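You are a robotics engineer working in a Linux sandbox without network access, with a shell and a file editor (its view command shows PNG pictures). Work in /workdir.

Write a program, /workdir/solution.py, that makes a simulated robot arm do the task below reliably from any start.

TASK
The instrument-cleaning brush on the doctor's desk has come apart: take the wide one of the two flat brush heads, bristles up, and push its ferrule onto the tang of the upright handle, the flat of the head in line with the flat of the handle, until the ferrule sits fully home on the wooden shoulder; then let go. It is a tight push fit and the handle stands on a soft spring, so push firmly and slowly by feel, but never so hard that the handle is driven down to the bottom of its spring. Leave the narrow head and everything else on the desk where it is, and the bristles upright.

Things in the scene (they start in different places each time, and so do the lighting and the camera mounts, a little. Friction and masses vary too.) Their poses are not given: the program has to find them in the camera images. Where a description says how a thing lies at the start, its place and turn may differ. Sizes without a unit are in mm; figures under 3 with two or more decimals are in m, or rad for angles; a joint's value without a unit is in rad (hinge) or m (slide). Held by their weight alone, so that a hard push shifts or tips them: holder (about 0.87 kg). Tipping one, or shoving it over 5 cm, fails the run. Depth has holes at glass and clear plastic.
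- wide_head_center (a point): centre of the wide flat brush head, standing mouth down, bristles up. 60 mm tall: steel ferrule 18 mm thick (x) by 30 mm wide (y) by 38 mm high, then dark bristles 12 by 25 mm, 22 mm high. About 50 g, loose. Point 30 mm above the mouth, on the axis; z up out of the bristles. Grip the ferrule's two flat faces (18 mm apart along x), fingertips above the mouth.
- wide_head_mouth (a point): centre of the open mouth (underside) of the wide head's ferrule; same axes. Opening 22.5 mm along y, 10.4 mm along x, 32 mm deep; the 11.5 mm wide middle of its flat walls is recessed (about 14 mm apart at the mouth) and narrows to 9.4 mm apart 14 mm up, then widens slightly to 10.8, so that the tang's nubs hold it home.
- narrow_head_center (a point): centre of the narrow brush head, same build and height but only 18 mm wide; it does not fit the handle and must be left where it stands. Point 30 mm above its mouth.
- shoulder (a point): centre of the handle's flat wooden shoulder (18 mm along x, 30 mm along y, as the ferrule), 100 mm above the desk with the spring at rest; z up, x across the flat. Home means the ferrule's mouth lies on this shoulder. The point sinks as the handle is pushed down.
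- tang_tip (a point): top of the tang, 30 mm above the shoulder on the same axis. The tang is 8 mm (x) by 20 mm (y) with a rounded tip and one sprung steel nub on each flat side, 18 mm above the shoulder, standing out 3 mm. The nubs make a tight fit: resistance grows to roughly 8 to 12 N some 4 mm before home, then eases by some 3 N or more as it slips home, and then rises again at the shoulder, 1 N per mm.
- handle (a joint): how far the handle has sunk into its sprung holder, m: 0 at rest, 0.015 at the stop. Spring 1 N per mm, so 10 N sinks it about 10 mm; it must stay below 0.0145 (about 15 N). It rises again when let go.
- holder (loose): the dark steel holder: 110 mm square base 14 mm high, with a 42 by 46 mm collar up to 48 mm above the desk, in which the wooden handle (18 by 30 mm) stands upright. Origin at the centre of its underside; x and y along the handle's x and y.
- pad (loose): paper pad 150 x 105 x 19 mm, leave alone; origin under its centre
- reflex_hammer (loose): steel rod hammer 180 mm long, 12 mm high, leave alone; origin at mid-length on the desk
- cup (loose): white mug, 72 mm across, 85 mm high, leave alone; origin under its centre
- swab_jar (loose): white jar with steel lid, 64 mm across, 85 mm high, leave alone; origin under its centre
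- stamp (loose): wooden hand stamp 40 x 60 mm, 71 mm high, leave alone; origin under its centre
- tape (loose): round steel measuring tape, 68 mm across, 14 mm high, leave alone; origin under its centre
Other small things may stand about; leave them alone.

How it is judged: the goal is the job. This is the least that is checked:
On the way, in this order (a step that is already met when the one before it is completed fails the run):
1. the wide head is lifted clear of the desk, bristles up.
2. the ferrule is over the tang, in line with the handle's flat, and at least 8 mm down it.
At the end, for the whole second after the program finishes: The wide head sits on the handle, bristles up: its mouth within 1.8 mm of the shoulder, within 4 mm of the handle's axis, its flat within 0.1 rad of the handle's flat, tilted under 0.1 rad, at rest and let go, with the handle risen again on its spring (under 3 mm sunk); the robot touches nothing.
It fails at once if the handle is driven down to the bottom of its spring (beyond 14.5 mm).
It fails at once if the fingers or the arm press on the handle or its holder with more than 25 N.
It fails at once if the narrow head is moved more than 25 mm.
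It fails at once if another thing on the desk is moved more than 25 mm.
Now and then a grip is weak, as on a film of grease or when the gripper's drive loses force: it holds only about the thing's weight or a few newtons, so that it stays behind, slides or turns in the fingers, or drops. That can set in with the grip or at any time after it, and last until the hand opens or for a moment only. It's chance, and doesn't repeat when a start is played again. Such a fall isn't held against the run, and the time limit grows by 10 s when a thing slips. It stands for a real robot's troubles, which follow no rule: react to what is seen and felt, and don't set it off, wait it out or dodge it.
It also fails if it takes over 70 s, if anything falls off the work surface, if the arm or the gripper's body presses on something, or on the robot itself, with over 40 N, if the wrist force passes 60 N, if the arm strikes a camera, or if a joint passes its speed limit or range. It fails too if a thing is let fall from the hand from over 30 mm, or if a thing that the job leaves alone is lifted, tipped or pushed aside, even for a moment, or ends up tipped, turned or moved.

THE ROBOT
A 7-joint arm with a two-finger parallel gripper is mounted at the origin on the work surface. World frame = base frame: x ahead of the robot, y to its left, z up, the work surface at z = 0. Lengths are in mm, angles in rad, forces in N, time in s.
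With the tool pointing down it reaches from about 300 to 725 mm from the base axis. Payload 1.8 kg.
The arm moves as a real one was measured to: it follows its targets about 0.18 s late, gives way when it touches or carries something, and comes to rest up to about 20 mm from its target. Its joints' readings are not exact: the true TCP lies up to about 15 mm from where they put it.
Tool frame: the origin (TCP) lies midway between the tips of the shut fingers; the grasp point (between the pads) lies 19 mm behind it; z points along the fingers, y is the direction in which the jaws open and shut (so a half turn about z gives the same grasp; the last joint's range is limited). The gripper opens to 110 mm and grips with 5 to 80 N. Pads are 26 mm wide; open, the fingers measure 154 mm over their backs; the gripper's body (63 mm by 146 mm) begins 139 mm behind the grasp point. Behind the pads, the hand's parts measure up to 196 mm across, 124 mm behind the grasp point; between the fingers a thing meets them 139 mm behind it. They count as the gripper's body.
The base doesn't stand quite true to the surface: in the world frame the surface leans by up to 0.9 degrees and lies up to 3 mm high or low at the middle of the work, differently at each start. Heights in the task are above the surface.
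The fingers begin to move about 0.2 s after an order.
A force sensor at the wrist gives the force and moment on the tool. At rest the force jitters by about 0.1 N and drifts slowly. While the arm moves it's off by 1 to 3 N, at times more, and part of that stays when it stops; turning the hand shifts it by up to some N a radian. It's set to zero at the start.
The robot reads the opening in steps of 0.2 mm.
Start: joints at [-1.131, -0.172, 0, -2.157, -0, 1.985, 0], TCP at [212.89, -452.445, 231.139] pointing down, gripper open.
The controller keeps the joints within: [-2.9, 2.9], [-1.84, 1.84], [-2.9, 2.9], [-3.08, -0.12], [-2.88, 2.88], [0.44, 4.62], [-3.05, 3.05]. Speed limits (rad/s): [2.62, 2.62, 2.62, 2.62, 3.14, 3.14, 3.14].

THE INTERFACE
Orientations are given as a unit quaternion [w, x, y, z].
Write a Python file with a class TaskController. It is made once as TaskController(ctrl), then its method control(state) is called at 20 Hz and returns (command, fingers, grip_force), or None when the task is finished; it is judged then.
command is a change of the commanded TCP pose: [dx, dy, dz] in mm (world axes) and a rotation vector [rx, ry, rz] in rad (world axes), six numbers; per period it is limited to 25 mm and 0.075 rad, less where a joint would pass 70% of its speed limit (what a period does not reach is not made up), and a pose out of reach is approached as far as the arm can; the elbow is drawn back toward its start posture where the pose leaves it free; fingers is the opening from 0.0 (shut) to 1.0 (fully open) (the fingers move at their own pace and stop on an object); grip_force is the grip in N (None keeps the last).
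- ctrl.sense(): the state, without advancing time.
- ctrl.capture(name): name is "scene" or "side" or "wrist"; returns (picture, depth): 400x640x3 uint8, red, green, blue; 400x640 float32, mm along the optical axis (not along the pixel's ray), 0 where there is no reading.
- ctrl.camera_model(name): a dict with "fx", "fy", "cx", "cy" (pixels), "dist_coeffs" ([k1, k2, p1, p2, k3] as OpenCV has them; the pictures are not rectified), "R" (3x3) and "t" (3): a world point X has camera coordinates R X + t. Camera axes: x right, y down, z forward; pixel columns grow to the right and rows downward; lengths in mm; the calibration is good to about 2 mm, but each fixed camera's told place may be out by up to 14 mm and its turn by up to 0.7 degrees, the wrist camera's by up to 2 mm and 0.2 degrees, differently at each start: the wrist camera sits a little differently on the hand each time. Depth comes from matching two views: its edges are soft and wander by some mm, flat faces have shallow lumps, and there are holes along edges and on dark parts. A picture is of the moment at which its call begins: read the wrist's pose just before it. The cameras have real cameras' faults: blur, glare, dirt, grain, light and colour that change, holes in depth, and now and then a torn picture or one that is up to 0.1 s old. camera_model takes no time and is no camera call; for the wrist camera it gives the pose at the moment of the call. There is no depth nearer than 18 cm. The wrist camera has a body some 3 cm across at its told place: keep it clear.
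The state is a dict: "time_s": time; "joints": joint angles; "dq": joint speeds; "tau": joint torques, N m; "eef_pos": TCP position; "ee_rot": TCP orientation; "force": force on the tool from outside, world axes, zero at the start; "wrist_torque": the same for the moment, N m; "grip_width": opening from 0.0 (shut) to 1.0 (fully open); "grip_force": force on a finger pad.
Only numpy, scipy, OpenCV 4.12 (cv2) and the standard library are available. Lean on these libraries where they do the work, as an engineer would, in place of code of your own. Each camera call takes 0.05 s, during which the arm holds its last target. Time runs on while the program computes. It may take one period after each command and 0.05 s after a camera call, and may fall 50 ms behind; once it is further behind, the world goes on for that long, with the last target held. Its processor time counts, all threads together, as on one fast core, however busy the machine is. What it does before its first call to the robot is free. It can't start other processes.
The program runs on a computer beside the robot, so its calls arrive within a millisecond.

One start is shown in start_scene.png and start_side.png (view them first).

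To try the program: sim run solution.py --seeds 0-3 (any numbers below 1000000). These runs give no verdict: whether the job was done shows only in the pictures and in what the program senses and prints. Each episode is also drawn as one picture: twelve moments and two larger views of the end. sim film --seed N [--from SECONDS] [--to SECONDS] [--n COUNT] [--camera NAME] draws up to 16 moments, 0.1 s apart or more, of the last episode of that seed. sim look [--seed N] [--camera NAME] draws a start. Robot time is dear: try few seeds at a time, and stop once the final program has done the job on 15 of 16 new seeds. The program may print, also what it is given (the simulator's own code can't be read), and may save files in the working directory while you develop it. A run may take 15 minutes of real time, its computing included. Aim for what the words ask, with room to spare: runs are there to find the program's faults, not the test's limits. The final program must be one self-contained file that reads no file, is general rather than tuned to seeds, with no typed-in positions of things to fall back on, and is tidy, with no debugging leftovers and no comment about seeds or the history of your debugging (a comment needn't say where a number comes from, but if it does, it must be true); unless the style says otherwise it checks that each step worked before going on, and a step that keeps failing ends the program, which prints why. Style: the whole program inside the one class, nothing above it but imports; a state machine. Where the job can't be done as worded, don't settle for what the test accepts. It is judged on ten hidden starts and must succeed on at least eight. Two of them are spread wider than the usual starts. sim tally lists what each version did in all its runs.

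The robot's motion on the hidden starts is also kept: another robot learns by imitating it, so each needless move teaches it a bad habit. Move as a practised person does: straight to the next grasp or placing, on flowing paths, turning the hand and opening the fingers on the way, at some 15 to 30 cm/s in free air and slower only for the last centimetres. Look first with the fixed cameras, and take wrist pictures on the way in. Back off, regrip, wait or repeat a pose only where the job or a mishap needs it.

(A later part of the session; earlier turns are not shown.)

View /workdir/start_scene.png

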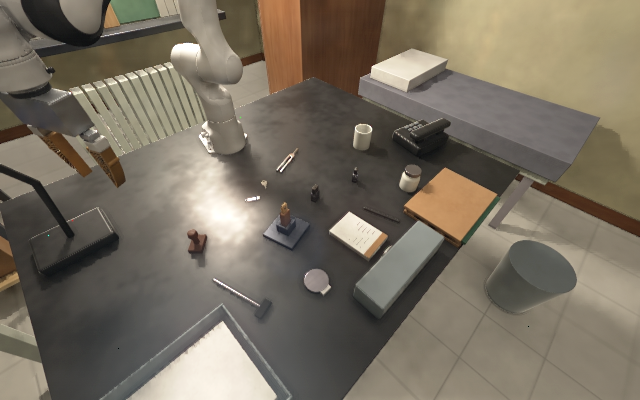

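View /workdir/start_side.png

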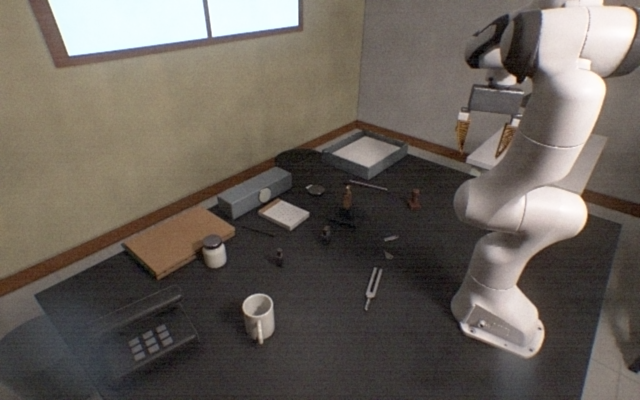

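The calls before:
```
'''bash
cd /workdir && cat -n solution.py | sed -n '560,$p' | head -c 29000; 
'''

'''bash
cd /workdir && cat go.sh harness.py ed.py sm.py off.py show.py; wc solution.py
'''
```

```text
   560	
   561	    def frame(self, pose):
   562	        return pose[:3], self.axes(pose[3:5], pose[5], pose[6])
   563	
   564	    def above(self, thing, height, yaw):
   565	        return self.pose(thing.pos + height * thing.up, thing.up, yaw)
   566	
   567	    def grasp_yaw(self, head):
   568	        """Of the two ways round, the one that needs least turning, faces the holder and spares the last joint."""
   569	        now, holder = self.goal()[5], self.holder
   570	
   571	        def cost(yaw):
   572	            then = yaw if holder.yaw is None else self.nearest(holder.yaw, yaw)
   573	            twist = max(abs(yaw - self.azimuth(head.pos)), abs(then - self.azimuth(holder.pos)))
   574	            facing = np.cos(yaw - self.azimuth(holder.pos - head.pos))
   575	            return abs(yaw - now) - (0.5 if holder.yaw is None else 0.1) * facing + 20 * max(twist - 2.6, 0)
   576	
   577	        return min(self.nearest(head.yaw, 0) + np.pi * np.array([-1, 0, 1]), key=cost)
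   578	
   579	    def handle_yaw(self):
   580	        yaw, holder = self.goal()[5], self.holder
   581	        if holder.yaw is None:
   582	            return yaw
   583	        yaw = self.nearest(holder.yaw, yaw)
   584	        twist = yaw - self.azimuth(holder.pos)
   585	        return yaw - np.pi * np.sign(twist) if abs(twist) > 2.8 else yaw
   586	
   587	    def holder_axes(self):
   588	        return self.axes(self.holder.up, self.handle_yaw())
   589	
   590	    def over_handle(self, height):
   591	        """The hand's pose that holds the head upright on the handle's axis with its mouth at this height."""
   592	        holder, held, yaw = self.holder, self.held, self.handle_yaw()
   593	        mouth = holder.pos + self.holder_axes() @ (self.aim_offset + [0, 0, height])
   594	        return self.pose(mouth - self.axes(holder.up, yaw, -held.pitch) @ held.pos, holder.up, yaw, -held.pitch)
   595	
   596	    def mouth(self):
   597	        """The held head's mouth in the holder's frame."""
   598	        return (self.pos + self.rot @ self.held.pos - self.holder.pos) @ self.holder_axes()
   599	
   600	    def kinematics(self, joints):
   601	        """The hand's position and axes, and the Jacobian in m and rad."""
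   602	        frame, axes, origins = np.eye(4), [], []
   603	        for (a, d, quarter), q in zip(self.LINKS, joints):
   604	            c, s, ca, sa = np.cos(q), np.sin(q), 1 - abs(quarter), quarter
   605	            frame = frame @ [[c, -s, 0, a], [s * ca, c * ca, -sa, -sa * d], [s * sa, c * sa, ca, ca * d], [0, 0, 0, 1]]
   606	            axes.append(frame[:3, 2])
   607	            origins.append(frame[:3, 3])
   608	        tip = frame[:3, 3] + self.TOOL_LENGTH * frame[:3, 2]
   609	        return tip, frame[:3, :3] * [1, -1, -1], np.vstack([np.cross(axes, tip - origins).T / 1000, np.transpose(axes)])
   610	
   611	    @staticmethod
   612	    def twist(to, start):
   613	        return np.r_[(to[0] - start[0]) / 1000, Rotation.from_matrix(to[1] @ start[1].T).as_rotvec()]
   614	
   615	    # ------------------------------------------------------------------ planning for a fallen head
   616	
   617	    def reachable(self, joints, start, goal):
   618	        """The joints at the goal if the arm gets there from above, within range and clear of singular postures."""
   619	        high = self.spot[2] + 170
   620	        for end in (np.r_[start[:2], high, start[3:]], np.r_[goal[:2], high, goal[3:]], goal):
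   621	            count = 2 + int(np.linalg.norm((end - start)[:3]) / 50 + np.abs(end - start)[5:].max() / 0.15)
   622	            for share in np.arange(1, count + 1) / count:
   623	                pos, rot, J = self.kinematics(joints)
   624	                inverse = np.linalg.pinv(J)
   625	                joints = joints + inverse @ self.twist(self.frame(start + share * (end - start)), (pos, rot))
   626	                joints -= 0.1 * joints[2] * (np.eye(7) - inverse @ J)[2]
   627	                inside = np.all((joints > self.JOINT_RANGE[0] + 0.15) & (joints < self.JOINT_RANGE[1] - 0.15))
   628	                if not inside or np.linalg.norm(inverse, 2) > 15:
   629	                    return None
   630	            start = end
   631	        return joints
   632	
   633	    def room(self, pose, points, desk, opening=52):
   634	        """Least room between balls that cover the hand, camera and wrist, and the desk with its (x, y, height) points."""
   635	        half = opening / 2
   636	        balls = [(x, y, 6, 6) for x in (-7, 7) for y in (-half - 2, half + 2)]
   637	        balls += [(0, y, z, r) for z, r, span in ((35, 13, half + 2), (65, 15, half + 8), (100, 18, half + 14),
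   638	                                                  (145, 32, 66), (185, 36, 45)) for y in (-span, 0, span)]
   639	        balls = np.array(balls + [(72, -9, 221, 30), (0, 0, 250, 50), (0, 0, 330, 60), (0, 0, 430, 80)], float)
   640	        pos, rot = self.frame(pose)
   641	        centres = balls[:, :3] @ rot.T + pos - [0, 0, desk]
   642	        offsets = centres[:, None] - points
   643	        offsets[..., 2] = np.maximum(offsets[..., 2], 0)
   644	        return min(np.min(np.linalg.norm(offsets, axis=2).min(1) - balls[:, 3]), np.min(centres[4:, 2] - balls[4:, 3]))
   645	
   646	    def around_spot(self):
   647	        return self.obstacles[np.linalg.norm(self.obstacles[:, :2] - self.spot[:2], axis=1) > 35]
   648	
   649	    def standing_pose(self, mouth, pitch, joints, start):
   650	        """The hand's pose that stands the head on its old spot, with the least turn that leaves room."""
   651	        up, points = self.head.up, self.around_spot()
   652	        yaws = start[5] + 0.35 * np.array(sorted(range(-9, 10), key=abs))
   653	        poses = [self.pose(self.spot - self.axes(up, yaw, -pitch) @ mouth, up, yaw, -pitch) for yaw in yaws]
   654	        rooms = [self.room(pose, points, self.spot[2]) for pose in poses]
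   655	        for index in np.argsort(-np.minimum(rooms, 25), kind="stable"):
   656	            if rooms[index] > 5 and self.reachable(joints, start, poses[index]) is not None:
   657	                return poses[index]
   658	        return None
   659	
   660	    def plan_standing_up(self, head):
   661	        """(grasp, placing, opening) for a head lying flat: the hand leans toward the bristles, then a quarter turn the other way."""
   662	        start, options, axes = self.goal(), [], self.axes(head.up, head.yaw)
   663	        for lean in (0.75, 0.6, 0.45, 0.3):
   664	            for halves in range(-3, 4):
   665	                yaw, way = head.yaw + np.pi * halves, 1 - 2 * (halves % 2)
   666	                point = head.pos + axes @ [-12, 0, max(3 + 13 * np.sin(lean), head.top / 2 - 4)]
   667	                grasp = self.pose(point, head.up, yaw, way * lean)
   668	                if abs(yaw - self.azimuth(point)) < 3.2 and (room := self.room(grasp, head.around, head.pos[2])) > 5:
   669	                    options.append((abs(yaw - start[5]) - 4 * lean - 0.2 * min(room, 15), grasp))
   670	        for _, grasp in sorted(options, key=lambda option: option[0]):
   671	            joints = self.reachable(self.joints, start, grasp)
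   672	            mouth = (head.pos + axes @ [-self.HEAD_HEIGHT / 2, 0, head.top / 2] - grasp[:3]) @ self.frame(grasp)[1]
   673	            pitch = np.sign(grasp[6]) * np.pi / 2 - grasp[6]
   674	            if joints is not None and (placing := self.standing_pose(mouth, pitch, joints, grasp)) is not None:
   675	                return grasp, placing, head.across + 22
   676	        return None
   677	
   678	    def plan_laying_clear(self, head):
   679	        """(grasp, placing, opening) for a propped or hemmed-in head: taken from above and laid where it can be stood up."""
   680	        def grasps():
   681	            for crosswise, opening in ((0, head.across + 22), (np.pi / 2, self.HEAD_HEIGHT + 20)):
   682	                yaw = self.nearest(head.yaw + crosswise, (self.goal()[5] + self.azimuth(head.pos)) / 2)
   683	                for height in np.arange(max(head.top - 18, 4), head.top - 7, 1.5):
   684	                    pose = self.pose(head.pos + height * head.up, head.up, yaw)
   685	                    if self.room(pose, head.around, head.pos[2], opening) > 2:
   686	                        yield pose, opening, crosswise
   687	
   688	        grasp, opening, crosswise = next(grasps(), (None, None, None))
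   689	        if grasp is None:
   690	            return None
   691	
   692	        def ways_up(turned):
   693	            laid = SimpleNamespace(pos=self.spot, up=head.up, top=18.0, around=self.around_spot())
   694	            return sum(self.plan_standing_up(SimpleNamespace(**vars(laid), yaw=end)) is not None
   695	                       for end in (turned - crosswise, turned - crosswise + np.pi))
   696	
   697	        best = max((self.nearest(grasp[5] + turn, self.azimuth(self.spot)) for turn in np.arange(4) * np.pi / 4), key=ways_up)
   698	        return grasp, self.pose(self.spot + [0, 0, grasp[2] - head.pos[2]], head.up, best), opening
   699	
   700	    # ------------------------------------------------------------------ motion
   701	
   702	    def plan(self, time):
   703	        """The planned pose at a time. Each move speeds up smoothly, cruises and slows down smoothly."""
   704	        pose = self.origin + self.creep * (time - self.now)
   705	        for start, span, ramp, change in self.moves:
   706	            t = min(max(time - start, 0.0), span)
   707	            a, b = min(t / ramp, 1.0), max(t - span + ramp, 0.0) / ramp
   708	            pose += change * ((ramp * (a ** 3 - a ** 4 / 2 - b ** 3 + b ** 4 / 2) + max(t - ramp, 0.0)) / (span - ramp))
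   709	        return pose
   710	
   711	    def goal(self):
   712	        return self.origin + sum(move[3] for move in self.moves)
   713	
   714	    def time_to_go(self):
   715	        return self.arrival - self.now
   716	
   717	    def nearly_there(self, goal, distance, angle):
   718	        """Whether the move is so far along that the way down may blend in with its end."""
   719	        left = self.plan(self.now + 0.35) - goal
   720	        following = np.linalg.norm(self.plan(self.now)[:3] - self.pos) < 12
   721	        return (following and np.hypot(*left[:2]) < distance and abs(left[2]) < 35
   722	                and np.abs(self.plan(self.now + 0.8) - goal)[5:].max() < angle)
   723	
   724	    def glide(self, goal, span, delay=0.0):
   725	        """Adds a move to the goal; it blends with those under way."""
   726	        start = self.now + self.LEAD - self.DT + delay
   727	        self.moves.append((start, span, min(0.65, span / 2), goal - self.goal()))
   728	        self.arrival = max(move[0] + move[1] for move in self.moves)
   729	
   730	    def nudge(self, goal, span=0.5):
   731	        """Blends in a correction of the goal."""
   732	        change = goal - self.goal()
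   733	        size = np.linalg.norm(change[:3]) + 150 * np.linalg.norm(change[3:])
   734	        if size > 0.25:
   735	            arrival = self.arrival
   736	            self.glide(goal, max(span, 0.13 * np.sqrt(size)))
   737	            if size < 5:
   738	                self.arrival = arrival
   739	
   740	    def sink(self, speed):
   741	        self.creep[2] += (0.5 if self.guided else 0.25) * (-speed - self.creep[2])
   742	
   743	    def halt(self):
   744	        """Replaces the plan by a smooth stop."""
   745	        time, ramp = self.now + self.LEAD - self.DT, 0.4
   746	        pose = self.plan(time)
   747	        rate = (pose - self.plan(time - 0.01)) / 0.01
   748	        self.creep[:] = 0
   749	        self.origin = pose - rate * (1 - ramp / 2)
   750	        self.moves = [(time - 1, 1 + ramp, ramp, rate)]
   751	        self.arrival = time + ramp
   752	
   753	    def recoil(self):
   754	        """Stops at once, a little above where the hand is."""
   755	        self.origin = np.r_[self.pos + [0, 0, 3], self.plan(self.now)[3:]]
   756	        self.moves, self.arrival = [], self.now
   757	        self.creep[:] = 0
   758	
   759	    @staticmethod
   760	    def duration(distance, turn=0.0):
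   761	        cruise = max(distance / 270, turn / 1.0, 0.05)
   762	        return cruise + 0.65 if cruise > 0.65 else 2 * np.sqrt(0.65 * cruise)
   763	
   764	    def route(self, goal, own, below=0.0, pause=0.2):
   765	        """One flowing move that rises early or sinks late enough to clear all things but the one at `own`."""
   766	        self.moves = kept = [move for move in self.moves if move[0] < self.now + self.LEAD]
   767	        start = self.goal()
   768	        change = goal - start
   769	        across = self.duration(np.linalg.norm(change[:2]), np.hypot(change[5], 1.5 * change[6]))
   770	        across = max([across] + [move[0] + move[1] - self.now - self.LEAD for move in kept])
   771	        vertical = self.duration(abs(change[2]))
   772	        lift = np.eye(7)[2] * change[2]
   773	        points = self.obstacles[np.linalg.norm(self.obstacles[:, :2] - own[:2], axis=1) > 35]
   774	        for wait in np.arange(0, 1.2, 0.15):
   775	            self.moves = list(kept)
   776	            if change[2] > 20:
   777	                self.glide(start + lift, vertical)
   778	                self.glide(goal, across, pause + wait)
   779	            else:
   780	                self.glide(goal - lift, across)
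   781	                self.glide(goal, vertical, max(across - vertical, 0) + wait)
   782	            path = np.array([self.plan(t)[:3] for t in np.arange(self.now, self.arrival, 0.1)])
   783	            path = path[np.minimum(*(np.linalg.norm(path[:, :2] - end[:2], axis=1) for end in (start, goal))) > 12]
   784	            close = points[points[:, 2] > path[:, 2].min(initial=1e3) - own[2] - below - 15]
   785	            near = np.linalg.norm(close[:, None, :2] - path[:, :2], axis=2) < 55
   786	            if not np.any(near & (path[:, 2] - own[2] - below - close[:, 2:] < 15)):
   787	                break
   788	
   789	    def feel(self):
   790	        self.load += 0.4 * (self.force - self.force_zero - self.load)
   791	
   792	    def servo(self):
   793	        """The command that makes the soft, sticky arm follow the plan: a model's feedforward plus feedback."""
   794	        for move in [move for move in self.moves if move[0] + move[1] < self.now]:
   795	            self.origin = self.origin + move[3]
   796	        self.moves = [move for move in self.moves if move[0] + move[1] >= self.now]
   797	        lead = self.LEAD + 0.025 * (self.now < self.next_picture < self.now + self.DT)     # a picture holds the target
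   798	        times = self.now + np.array([0, self.DT / 2, lead - 2 * self.DT, lead - self.DT, lead])
   799	        due, soon, before, last, ahead = (self.frame(self.plan(t)) for t in times)
   800	        error = self.twist(due, (self.pos, self.rot))
   801	        rate_error = self.twist(soon, due) / (self.DT / 2) - self.velocity
   802	        if self.guided:
   803	            self.origin[:2] -= 0.5 * 1000 * error[:2]
   804	            self.integral[:2] += self.DT * 0.003 * (self.load[:2] - np.clip(self.load[:2], -0.3, 0.3))
   805	            self.integral[:2] += 0.5 * error[:2]
   806	            error[:2] = 0
   807	        velocity = self.twist(ahead, last) / self.DT
   808	        acceleration = (velocity - self.twist(last, before) / self.DT) / self.DT
   809	        J = self.jacobian
   810	        inverse = np.linalg.pinv(J)
   811	        elbow = -0.67 * self.joints[2] * (np.eye(7) - inverse @ J)[2]
   812	        wanted = inverse @ (velocity + 4 * (error + 0.045 * rate_error)) + elbow
   813	        torque = self.JOINT_FRICTION * np.tanh(wanted / 0.013) - self.JOINT_BIAS + 0.12 * inverse @ acceleration
   814	        torque += self.JOINT_DAMPING * (inverse @ velocity) + J.T @ (self.TOOL_DAMPING * velocity)
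   815	        torque -= 0.7 * max(self.load[2], 0) * J[2]
   816	        stiffness = np.diag(self.JOINT_STIFFNESS) + J.T @ (self.TOOL_STIFFNESS[:, None] * J)
   817	        limit = np.repeat([0.0013, 0.01], 3)
   818	        lost = error - np.clip(error, -4 * limit, 4 * limit)        # as when a command was cut short at a limit
   819	        self.integral += self.DT * (3.3 * np.clip(error, -limit, limit) + 2 * lost) / (1 + (np.linalg.norm(velocity[:3]) / 0.1) ** 2)
   820	        offset = J @ np.linalg.solve(stiffness, torque) + 0.75 * error + 0.075 * rate_error + self.integral
   821	        step = self.twist((ahead[0] + 1000 * offset[:3], self.turn(offset[3:]) @ ahead[1]), self.sent)
   822	        step[:3] /= max(1, np.linalg.norm(step[:3]) / 0.0245)
   823	        step[3:] /= max(1, np.linalg.norm(step[3:]) / 0.074)
   824	        step /= max(1, np.abs(inverse @ step).max() / 0.085)
   825	        step[:3] *= 1000
   826	        self.sent = (self.sent[0] + step[:3], self.turn(step[3:]) @ self.sent[1])
   827	        self.error = error
   828	        return step
   829	
   830	    # ------------------------------------------------------------------ pictures
   831	
   832	    def glance(self, period):
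   833	        """A wrist picture if one is due, else None."""
   834	        if self.now < self.next_picture:
   835	            return None
   836	        self.next_picture = self.now + period - 0.01
   837	        return self.picture("wrist")
   838	
   839	    def picture(self, name):
   840	        self.read(self.ctrl.sense())
   841	        model = self.ctrl.camera_model(name)
   842	        view = self.develop(name, model, *self.ctrl.capture(name))
   843	        self.read(self.ctrl.sense())
   844	        return view
   845	
   846	    def develop(self, name, model, rgb, depth):
   847	        """Turns a picture into world points and heights above the desk; None if it shows no desk."""
   848	        K = np.array([[model["fx"], 0, model["cx"]], [0, model["fy"], model["cy"]], [0, 0, 1]])
   849	        dist, rot = np.array(model["dist_coeffs"]), np.array(model["R"])
   850	        if name not in self.rays:
   851	            v, u = np.indices(depth.shape, np.float32)
   852	            xy = cv2.undistortPoints(np.dstack([u, v]).reshape(-1, 1, 2), K, dist)
   853	            self.rays[name] = np.dstack([xy.reshape(*depth.shape, 2), np.ones_like(u)])
   854	        eye = -rot.T @ model["t"]
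   855	        points = cv2.transform(self.rays[name] * depth[..., None], np.c_[rot.T, eye])
   856	        desk = points[::5, ::5][depth[::5, ::5] > 0].astype(float)
   857	        desk = desk[(np.hypot(desk[:, 0], desk[:, 1]) < 800) & (desk[:, 0] > 150) & (abs(desk[:, 2]) < 60)]
   858	        if len(desk) < 300:
   859	            return None
   860	        basis = np.c_[desk[:, :2], np.ones(len(desk))]
   861	        plane = np.array([0, 0, np.percentile(desk[:, 2], 35)])
   862	        for band in (12, 8, 5, 3, 2):
   863	            on = abs(desk[:, 2] - basis @ plane) < band
   864	            plane = np.linalg.lstsq(basis[on], desk[on, 2], rcond=None)[0]
   865	        up = np.r_[-plane[:2], 1] / np.hypot(np.hypot(*plane[:2]), 1)
   866	        level = plane[2] * up[2]
   867	        if name != "wrist":     # the fixed cameras' depth is scaled so as to put the desk at z = 0 mid-way out
   868	            middle = 500 * up[0]
   869	            points = (eye + (points - eye) * (eye @ up - middle) / (eye @ up - level)).astype(np.float32)
   870	            level = middle
   871	        height = points @ up.astype(np.float32) - np.float32(level)
   872	        height[depth == 0] = np.nan
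   873	        filled = np.where(depth > 0, depth, cv2.morphologyEx(depth, cv2.MORPH_CLOSE, np.ones((5, 5))))
   874	        return SimpleNamespace(K=K, dist=dist, rot=rot, eye=eye, rgb=rgb, depth=depth, points=points, height=height,
   875	                               up=up, level=level, near=cv2.erode(filled, np.ones((3, 3))),
   876	                               time=self.now, hand=(self.pos, self.rot))
   877	
   878	    @staticmethod
   879	    def project(view, points):
   880	        local = (points.reshape(-1, 3) - view.eye) @ view.rot.T
   881	        pixels = cv2.projectPoints(local, np.zeros(3), np.zeros(3), view.K, view.dist)[0]
   882	        return pixels.reshape(points.shape[:-1] + (2,))
   883	
   884	    @staticmethod
   885	    def select(view, near, radius, low, high):
   886	        """Mask of the pixels within a band of heights around a place."""
   887	        mask = (view.height > low) & (view.height < high)
   888	        mask[mask] = np.linalg.norm(view.points[mask][:, :2] - near[:2], axis=1) < radius
   889	        return mask
   890	
   891	    @staticmethod
   892	    def feet(view, mask):
   893	        return view.points[mask] - np.outer(view.height[mask], view.up)
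   894	
   895	    @staticmethod
   896	    def thin_out(points, cell):
   897	        """The highest of the (x, y, height) points in each square cell."""
   898	        points = points[np.argsort(-points[:, 2])]
   899	        return points[np.unique(points[:, :2] // cell, axis=0, return_index=True)[1]]
   900	
   901	    # ------------------------------------------------------------------ fixed cameras
   902	
   903	    def things(self, view):
   904	        """The separate things that stand over 25 mm high within the arm's reach."""
   905	        mask = self.select(view, np.zeros(2), 850, 25, 150) & (view.points[..., 0] > 150)
   906	        points, heights = view.points[mask], view.height[mask]
   907	        areas = (view.depth[mask] / view.K[0, 0]) ** 2
   908	        cells = tuple(((points[:, :2] + 900) // 6).astype(int).T)
   909	        grid = np.zeros((300, 300), np.uint8)
   910	        grid[cells] = 1
   911	        labels = cv2.connectedComponents(cv2.dilate(grid, np.ones((2, 2))))[1][cells]
   912	
   913	        def span(cloud):
   914	            return np.ptp(np.percentile(cloud[:, :2], [5, 95], axis=0), axis=0).max()
   915	
   916	        found = []
   917	        for label in np.flatnonzero(np.bincount(labels) >= 8):
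   918	            p, h = points[labels == label], heights[labels == label]
   919	            top = np.sort(h)[-2]
   920	            crown = p[h > top - 20]
   921	            cloud = self.thin_out(np.c_[p[:, :2], h], 12)
   922	            found.append(SimpleNamespace(foot=np.r_[np.median(crown[:, :2], axis=0), np.median(p[:, 2] - h)], top=top,
   923	                                         size=span(p), crown=span(crown), area=areas[labels == label].sum(), cloud=cloud))
   924	        return found
   925	
   926	    def changes(self):
   927	        """Places on the desk where something low has appeared since the survey, likeliest first."""
   928	        places = []
   929	        for name, before in self.background.items():
   930	            view = self.picture(name)
   931	            if not view or not before:
   932	                continue
   933	            risen = cv2.medianBlur(np.nan_to_num(view.height - before.height), 3) > 8
   934	            count, labels = cv2.connectedComponents((risen & (before.height < 22) & self.select(view, self.pos, 400, 8, 1000)).astype(np.uint8))
   935	            for label in np.flatnonzero(np.bincount(labels.ravel())[1:] >= 12) + 1:
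   936	                blob = labels == label
   937	                area = np.sum((view.depth[blob] / view.K[0, 0]) ** 2)
   938	                if view.height[blob].max() < 85 and 300 < area < 4000:
   939	                    places.append((area, np.median(self.feet(view, blob), axis=0)))
   940	        places.sort(key=lambda p: -sum(area for area, other in places if np.linalg.norm(other - p[1]) < 40))
   941	        distinct = []
   942	        for _, place in places:
   943	            if 300 < np.hypot(*place[:2]) < 740 and all(np.linalg.norm(place - other) > 40 for other in distinct):
   944	                distinct.append(place)
   945	        return distinct[:2]
   946	
   947	    # ------------------------------------------------------------------ wrist camera
   948	
   949	    def patches(self, view, near, radius, low, high, allowed=True):
   950	        """The patches within a band of heights around a place, largest first."""
   951	        band = self.select(view, near, radius, low, high) & allowed
   952	        mask = cv2.morphologyEx(band.astype(np.uint8), cv2.MORPH_CLOSE, np.ones((3, 3)))
   953	        _, labels, stats, _ = cv2.connectedComponentsWithStats(cv2.morphologyEx(mask, cv2.MORPH_OPEN, np.ones((3, 3))))
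   954	        for label in 1 + np.argsort(-stats[1:, cv2.CC_STAT_AREA])[:6]:
   955	            blob = labels == label
   956	            inside = blob & band
   957	            if inside.sum() < 25:
   958	                return
   959	            feet = self.feet(view, inside)
   960	            spread, directions = np.linalg.eigh(np.cov(feet[:, :2].T))
   961	            ring = cv2.dilate(blob.astype(np.uint8), np.ones((9, 9))) > 0
   962	            hidden = np.mean(view.near[ring] < view.depth[inside].min() - 25) > 0.04
   963	            whole = not (hidden or ring[[0, -1]].any() or ring[:, [0, -1]].any())
   964	            summit = np.sum(view.height[ring] > high) < 0.05 * inside.sum()
   965	            yield SimpleNamespace(pos=feet.mean(0), yaw=self.azimuth(directions[:, 1]), size=np.sqrt(12 * spread[::-1]),
   966	                                  height=np.median(view.height[inside]), whole=whole, summit=summit,
   967	                                  feet=feet, heights=view.height[inside])
   968	
   969	    def standing_top(self, view, near, support=0.0):
   970	        """The top of a standing head's bristles, if it is in full view: small, flat, and not the flank of something taller."""
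   971	        level = support + self.HEAD_HEIGHT
   972	        tops = self.patches(view, near, 45, level - 6, level + 6)
   973	        return next((t for t in tops if t.whole and t.summit and 8 < t.size[1] < 18 and abs(t.height - level) < 3), None)
   974	
   975	    def remember(self, thing, view, pos, yaw):
   976	        """Takes the median of the last three fixes, which outvotes a stale or torn picture."""
   977	        yaw = yaw if thing.yaw is None else self.nearest(yaw, thing.yaw)
   978	        thing.fixes.append((view.time, np.r_[pos, view.up, yaw]))
   979	        fixes = [fix for time, fix in thing.fixes[-3:] if time > view.time - 1.5]
   980	        best = np.median(fixes, axis=0) if len(fixes) == 3 else fixes[-1]
   981	        thing.pos, thing.up, thing.yaw = best[:3], best[3:6], best[6]
   982	        self.note("holder" if thing is self.holder else "head", round(self.speed), pos.round(1), view.up.round(4), round(yaw, 3))
   983	
   984	    def see_head(self, view, head):
   985	        if top := self.standing_top(view, head.pos, head.support):
   986	            head.lengths.append(top.size[0])
   987	            self.note("top", top.size.round(1), top.height)
   988	            self.remember(head, view, top.pos + head.support * view.up, top.yaw)
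   989	
   990	    def see_on_tang(self, view):
   991	        """The top of the bristles of a head that is on the tang."""
   992	        axis = self.holder.pos + 165 * self.holder.up
   993	        heights = view.height[self.select(view, axis, 10, 145, 195)]
   994	        if len(heights) < 60:
   995	            return None
   996	        level = np.median(heights)
   997	        return next(self.patches(view, axis, 19, level - 5, level + 5), None)
   998	
   999	    def see_fallen(self, view, near, radius=95):
  1000	        """The wide head near a place: standing, lying flat on the desk, or propped on something."""
  1001	        for support in (0.0, 14.0, 19.0):       # the desk, the holder's base, the pad
  1002	            top = self.standing_top(view, near, support)
  1003	            if top and top.size[0] > 20:
  1004	                return SimpleNamespace(standing=True, pos=top.pos, support=support)
  1005	        extent = np.abs((view.points - self.holder.pos.astype(np.float32)) @ self.holder_axes().astype(np.float32))
  1006	        extent = np.maximum(extent[..., 0], extent[..., 1])
  1007	        off_holder = (extent > 59) | (extent > 28) & (view.height > 19)
  1008	        for low in (11, 23):
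  1009	            for top in self.patches(view, near, radius, low, 56, off_holder):
  1010	                uncut = np.hypot(*(top.pos - near)[:2]) < radius - 35
  1011	                if not (uncut and top.summit and 42 < top.size[0] < 72 and 12 < top.size[1] < 36 and top.height > 15.5):
  1012	                    continue
  1013	                axis = self.axes(view.up, top.yaw)[:, 0]
  1014	                along = (top.feet - top.pos) @ axis
  1015	                ahead, behind = np.median(top.heights[along > 12]), np.median(top.heights[along < -12])
  1016	                thick, across = (18, 30) if top.size[1] > 22 else (30, 18)
  1017	                flat = abs(max(ahead, behind) - thick) < 1.5 and 1 < abs(ahead
```

```text
#!/bin/bash
cd /workdir; echo "${@:2}" > fault.txt; cat solution.py harness.py > dev.py
sim run dev.py --seeds $1 | tee o.txt; python3 sm.py $(grep -o "tag [0-9]*" o.txt | cut -d' ' -f2)

import pickle, os, time as _t
np.set_printoptions(suppress=True,linewidth=250)
_Base = TaskController
class TaskController(_Base):
    def __init__(s, ctrl):
        super().__init__(ctrl); s.LOG=[]; s.PICS=[]; s.TXT=[]; s.prev=None; s.slow=0
    def note(s,*a): s.TXT.append('%.2f %s '%(s.now,s.state)+' '.join(str(x) for x in a))
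    def develop(s,name,model,rgb,depth):
        s.PICS.append(dict(name=name,m=model,rgb=rgb,depth=depth,now=s.now,speed=s.speed,pos=s.pos,rot=s.rot,state=s.state,width=s.width,
            held=None if s.held is None else (s.held.pos.copy(),s.held.pitch),holder=None if s.holder is None else (s.holder.pos.copy(),s.holder.yaw)))
        return super().develop(name,model,rgb,depth)
    def control(s, st):
        t0=_t.process_time()
        try: r=super().control(st)
        except Exception:
            import traceback; traceback.print_exc(); print(traceback.format_exc()); r=None
        s.slow=max(s.slow,_t.process_time()-t0) if s.now>1 else 0
        s.LOG.append((st,s.state,getattr(s,'error',None),s.sent,s.now,_t.process_time()-t0))
        if s.state!=s.prev: print('%s@%.2f'%(s.state,s.now),end=' '); s.prev=s.state
        if r is None or s.now>66:
            tag='%.0f'%(abs(s.PICS[0]['m']['t']).sum()*100%10000)
            print('\ntag',tag,'slowest %.3f'%s.slow)
            open('/workdir/data/r%s.txt'%tag,'w').write('\n'.join(s.TXT))
            pickle.dump((s.LOG,len(s.PICS)),open('/workdir/data/r%s.pkl'%tag,'wb'))
            os.makedirs('/workdir/data/p'+tag,exist_ok=True)
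            for i,p in enumerate(s.PICS): pickle.dump(p,open('/workdir/data/p%s/%d.pkl'%(tag,i),'wb'))
            return None
        return r

_Rec = TaskController
FAULT = open('/workdir/fault.txt').read().split()
class TaskController(_Rec):
    """Development only: emulates mishaps from outside the program."""
    hit = None
    def control(s, st):
        if s.now == 0 and 'aim' in FAULT: s.aim_offset = np.array([float(FAULT[1]), float(FAULT[2]), 0])
        r = super().control(st)
        if r is None: return r
        c, f, g = r
        if 'drop' in FAULT:
            if s.hit is None and s.state == 'carry' and s.now - s.memo.start > float(FAULT[1]): s.hit = s.now
            if s.hit is not None and s.now - s.hit < float(FAULT[2]): f = 20.5 / 110
        if 'weak' in FAULT:
            if s.hit is None and s.state == 'push' and s.load[2] > float(FAULT[1]): s.hit = s.now
            if s.hit and f == 0: g = 5; f = float(FAULT[2]) / 110
            elif s.hit: s.hit = 0
        return c, f, g
s=open('solution.py').read()
def R(a,b):
    global s
    assert s.count(a)==1,(a,s.count(a)); s=s.replace(a,b)
def W(): open('solution.py','w').write(s); open('dev.py','w').write(s+open('harness.py').read())
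import sys,re
from lib import *
np.set_printoptions(suppress=True,precision=1,linewidth=200)
for tag in sys.argv[1:]:
    T=open(f'data/r{tag}.txt').read().split('\n');rows=[]
    for l in T:
        if ' push push ' in l: rows.append([float(x) for x in re.findall(r'-?\d+\.\d*',l)])
    if not rows: print(tag,'no push');continue
    r=np.array(rows);at=lambda z:r[np.argmin(abs(r[:,3]-z))];e=r[r[:,3]>124]
    rel=[[float(x) for x in re.findall(r'-?\d+\.\d*',l)] for l in T if ' rel ' in l];rel=np.array(rel)
    print(tag,'at130',at(130)[1:3],'126',at(126)[1:3],'entryF',abs(e[:,4:7]).max(0) if len(e) else '','home',r[-1,1:4],'Fmax',r[:,6].max(),'Fend',r[-1,6],'gap',r[-1,7],'lat',np.hypot(r[:,4],r[:,5]).max().round(1),
      'relF',rel[:,6].max(),rel[rel[:,7]<16.5][-1,6],[l.split()[-1][:5] for l in T if 'proud' in l][-1:],[l.split('fit')[1] for l in T if 'align fit' in l][-1:],[l.split()[-1] for l in T if ' holder ' in l][-1:])
from lib import *
import importlib,solution
from types import SimpleNamespace as NS
np.set_printoptions(suppress=True,linewidth=220,precision=2)
def mk():
    c=solution.TaskController(None);return c
def view(c,p):
    c.now,c.speed,c.pos,c.rot=p['now'],p['speed'],p['pos'],p['rot'];c.width=p['width'];return c.develop(p['name'],p['m'],p['rgb'],p['depth'])
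import sys
from lib import *
np.set_printoptions(suppress=True,precision=1,linewidth=200)
log,n=pickle.load(open(f'data/r{sys.argv[1]}.pkl','rb'));a,b,k=float(sys.argv[2]),float(sys.argv[3]),int(sys.argv[4])
for i in range(1,len(log),k):
    st,s,e,sent,now,cpu=log[i];v=(st['eef_pos']-log[i-1][0]['eef_pos'])/(st['time_s']-log[i-1][0]['time_s'])
    if a<now<b: print('%.2f'%now,s,st['eef_pos'],'v%3.0f'%np.linalg.norm(v),e*1000,st['force'],round(st['grip_width']*110,1))
 1148  7072 59767 solution.py
```

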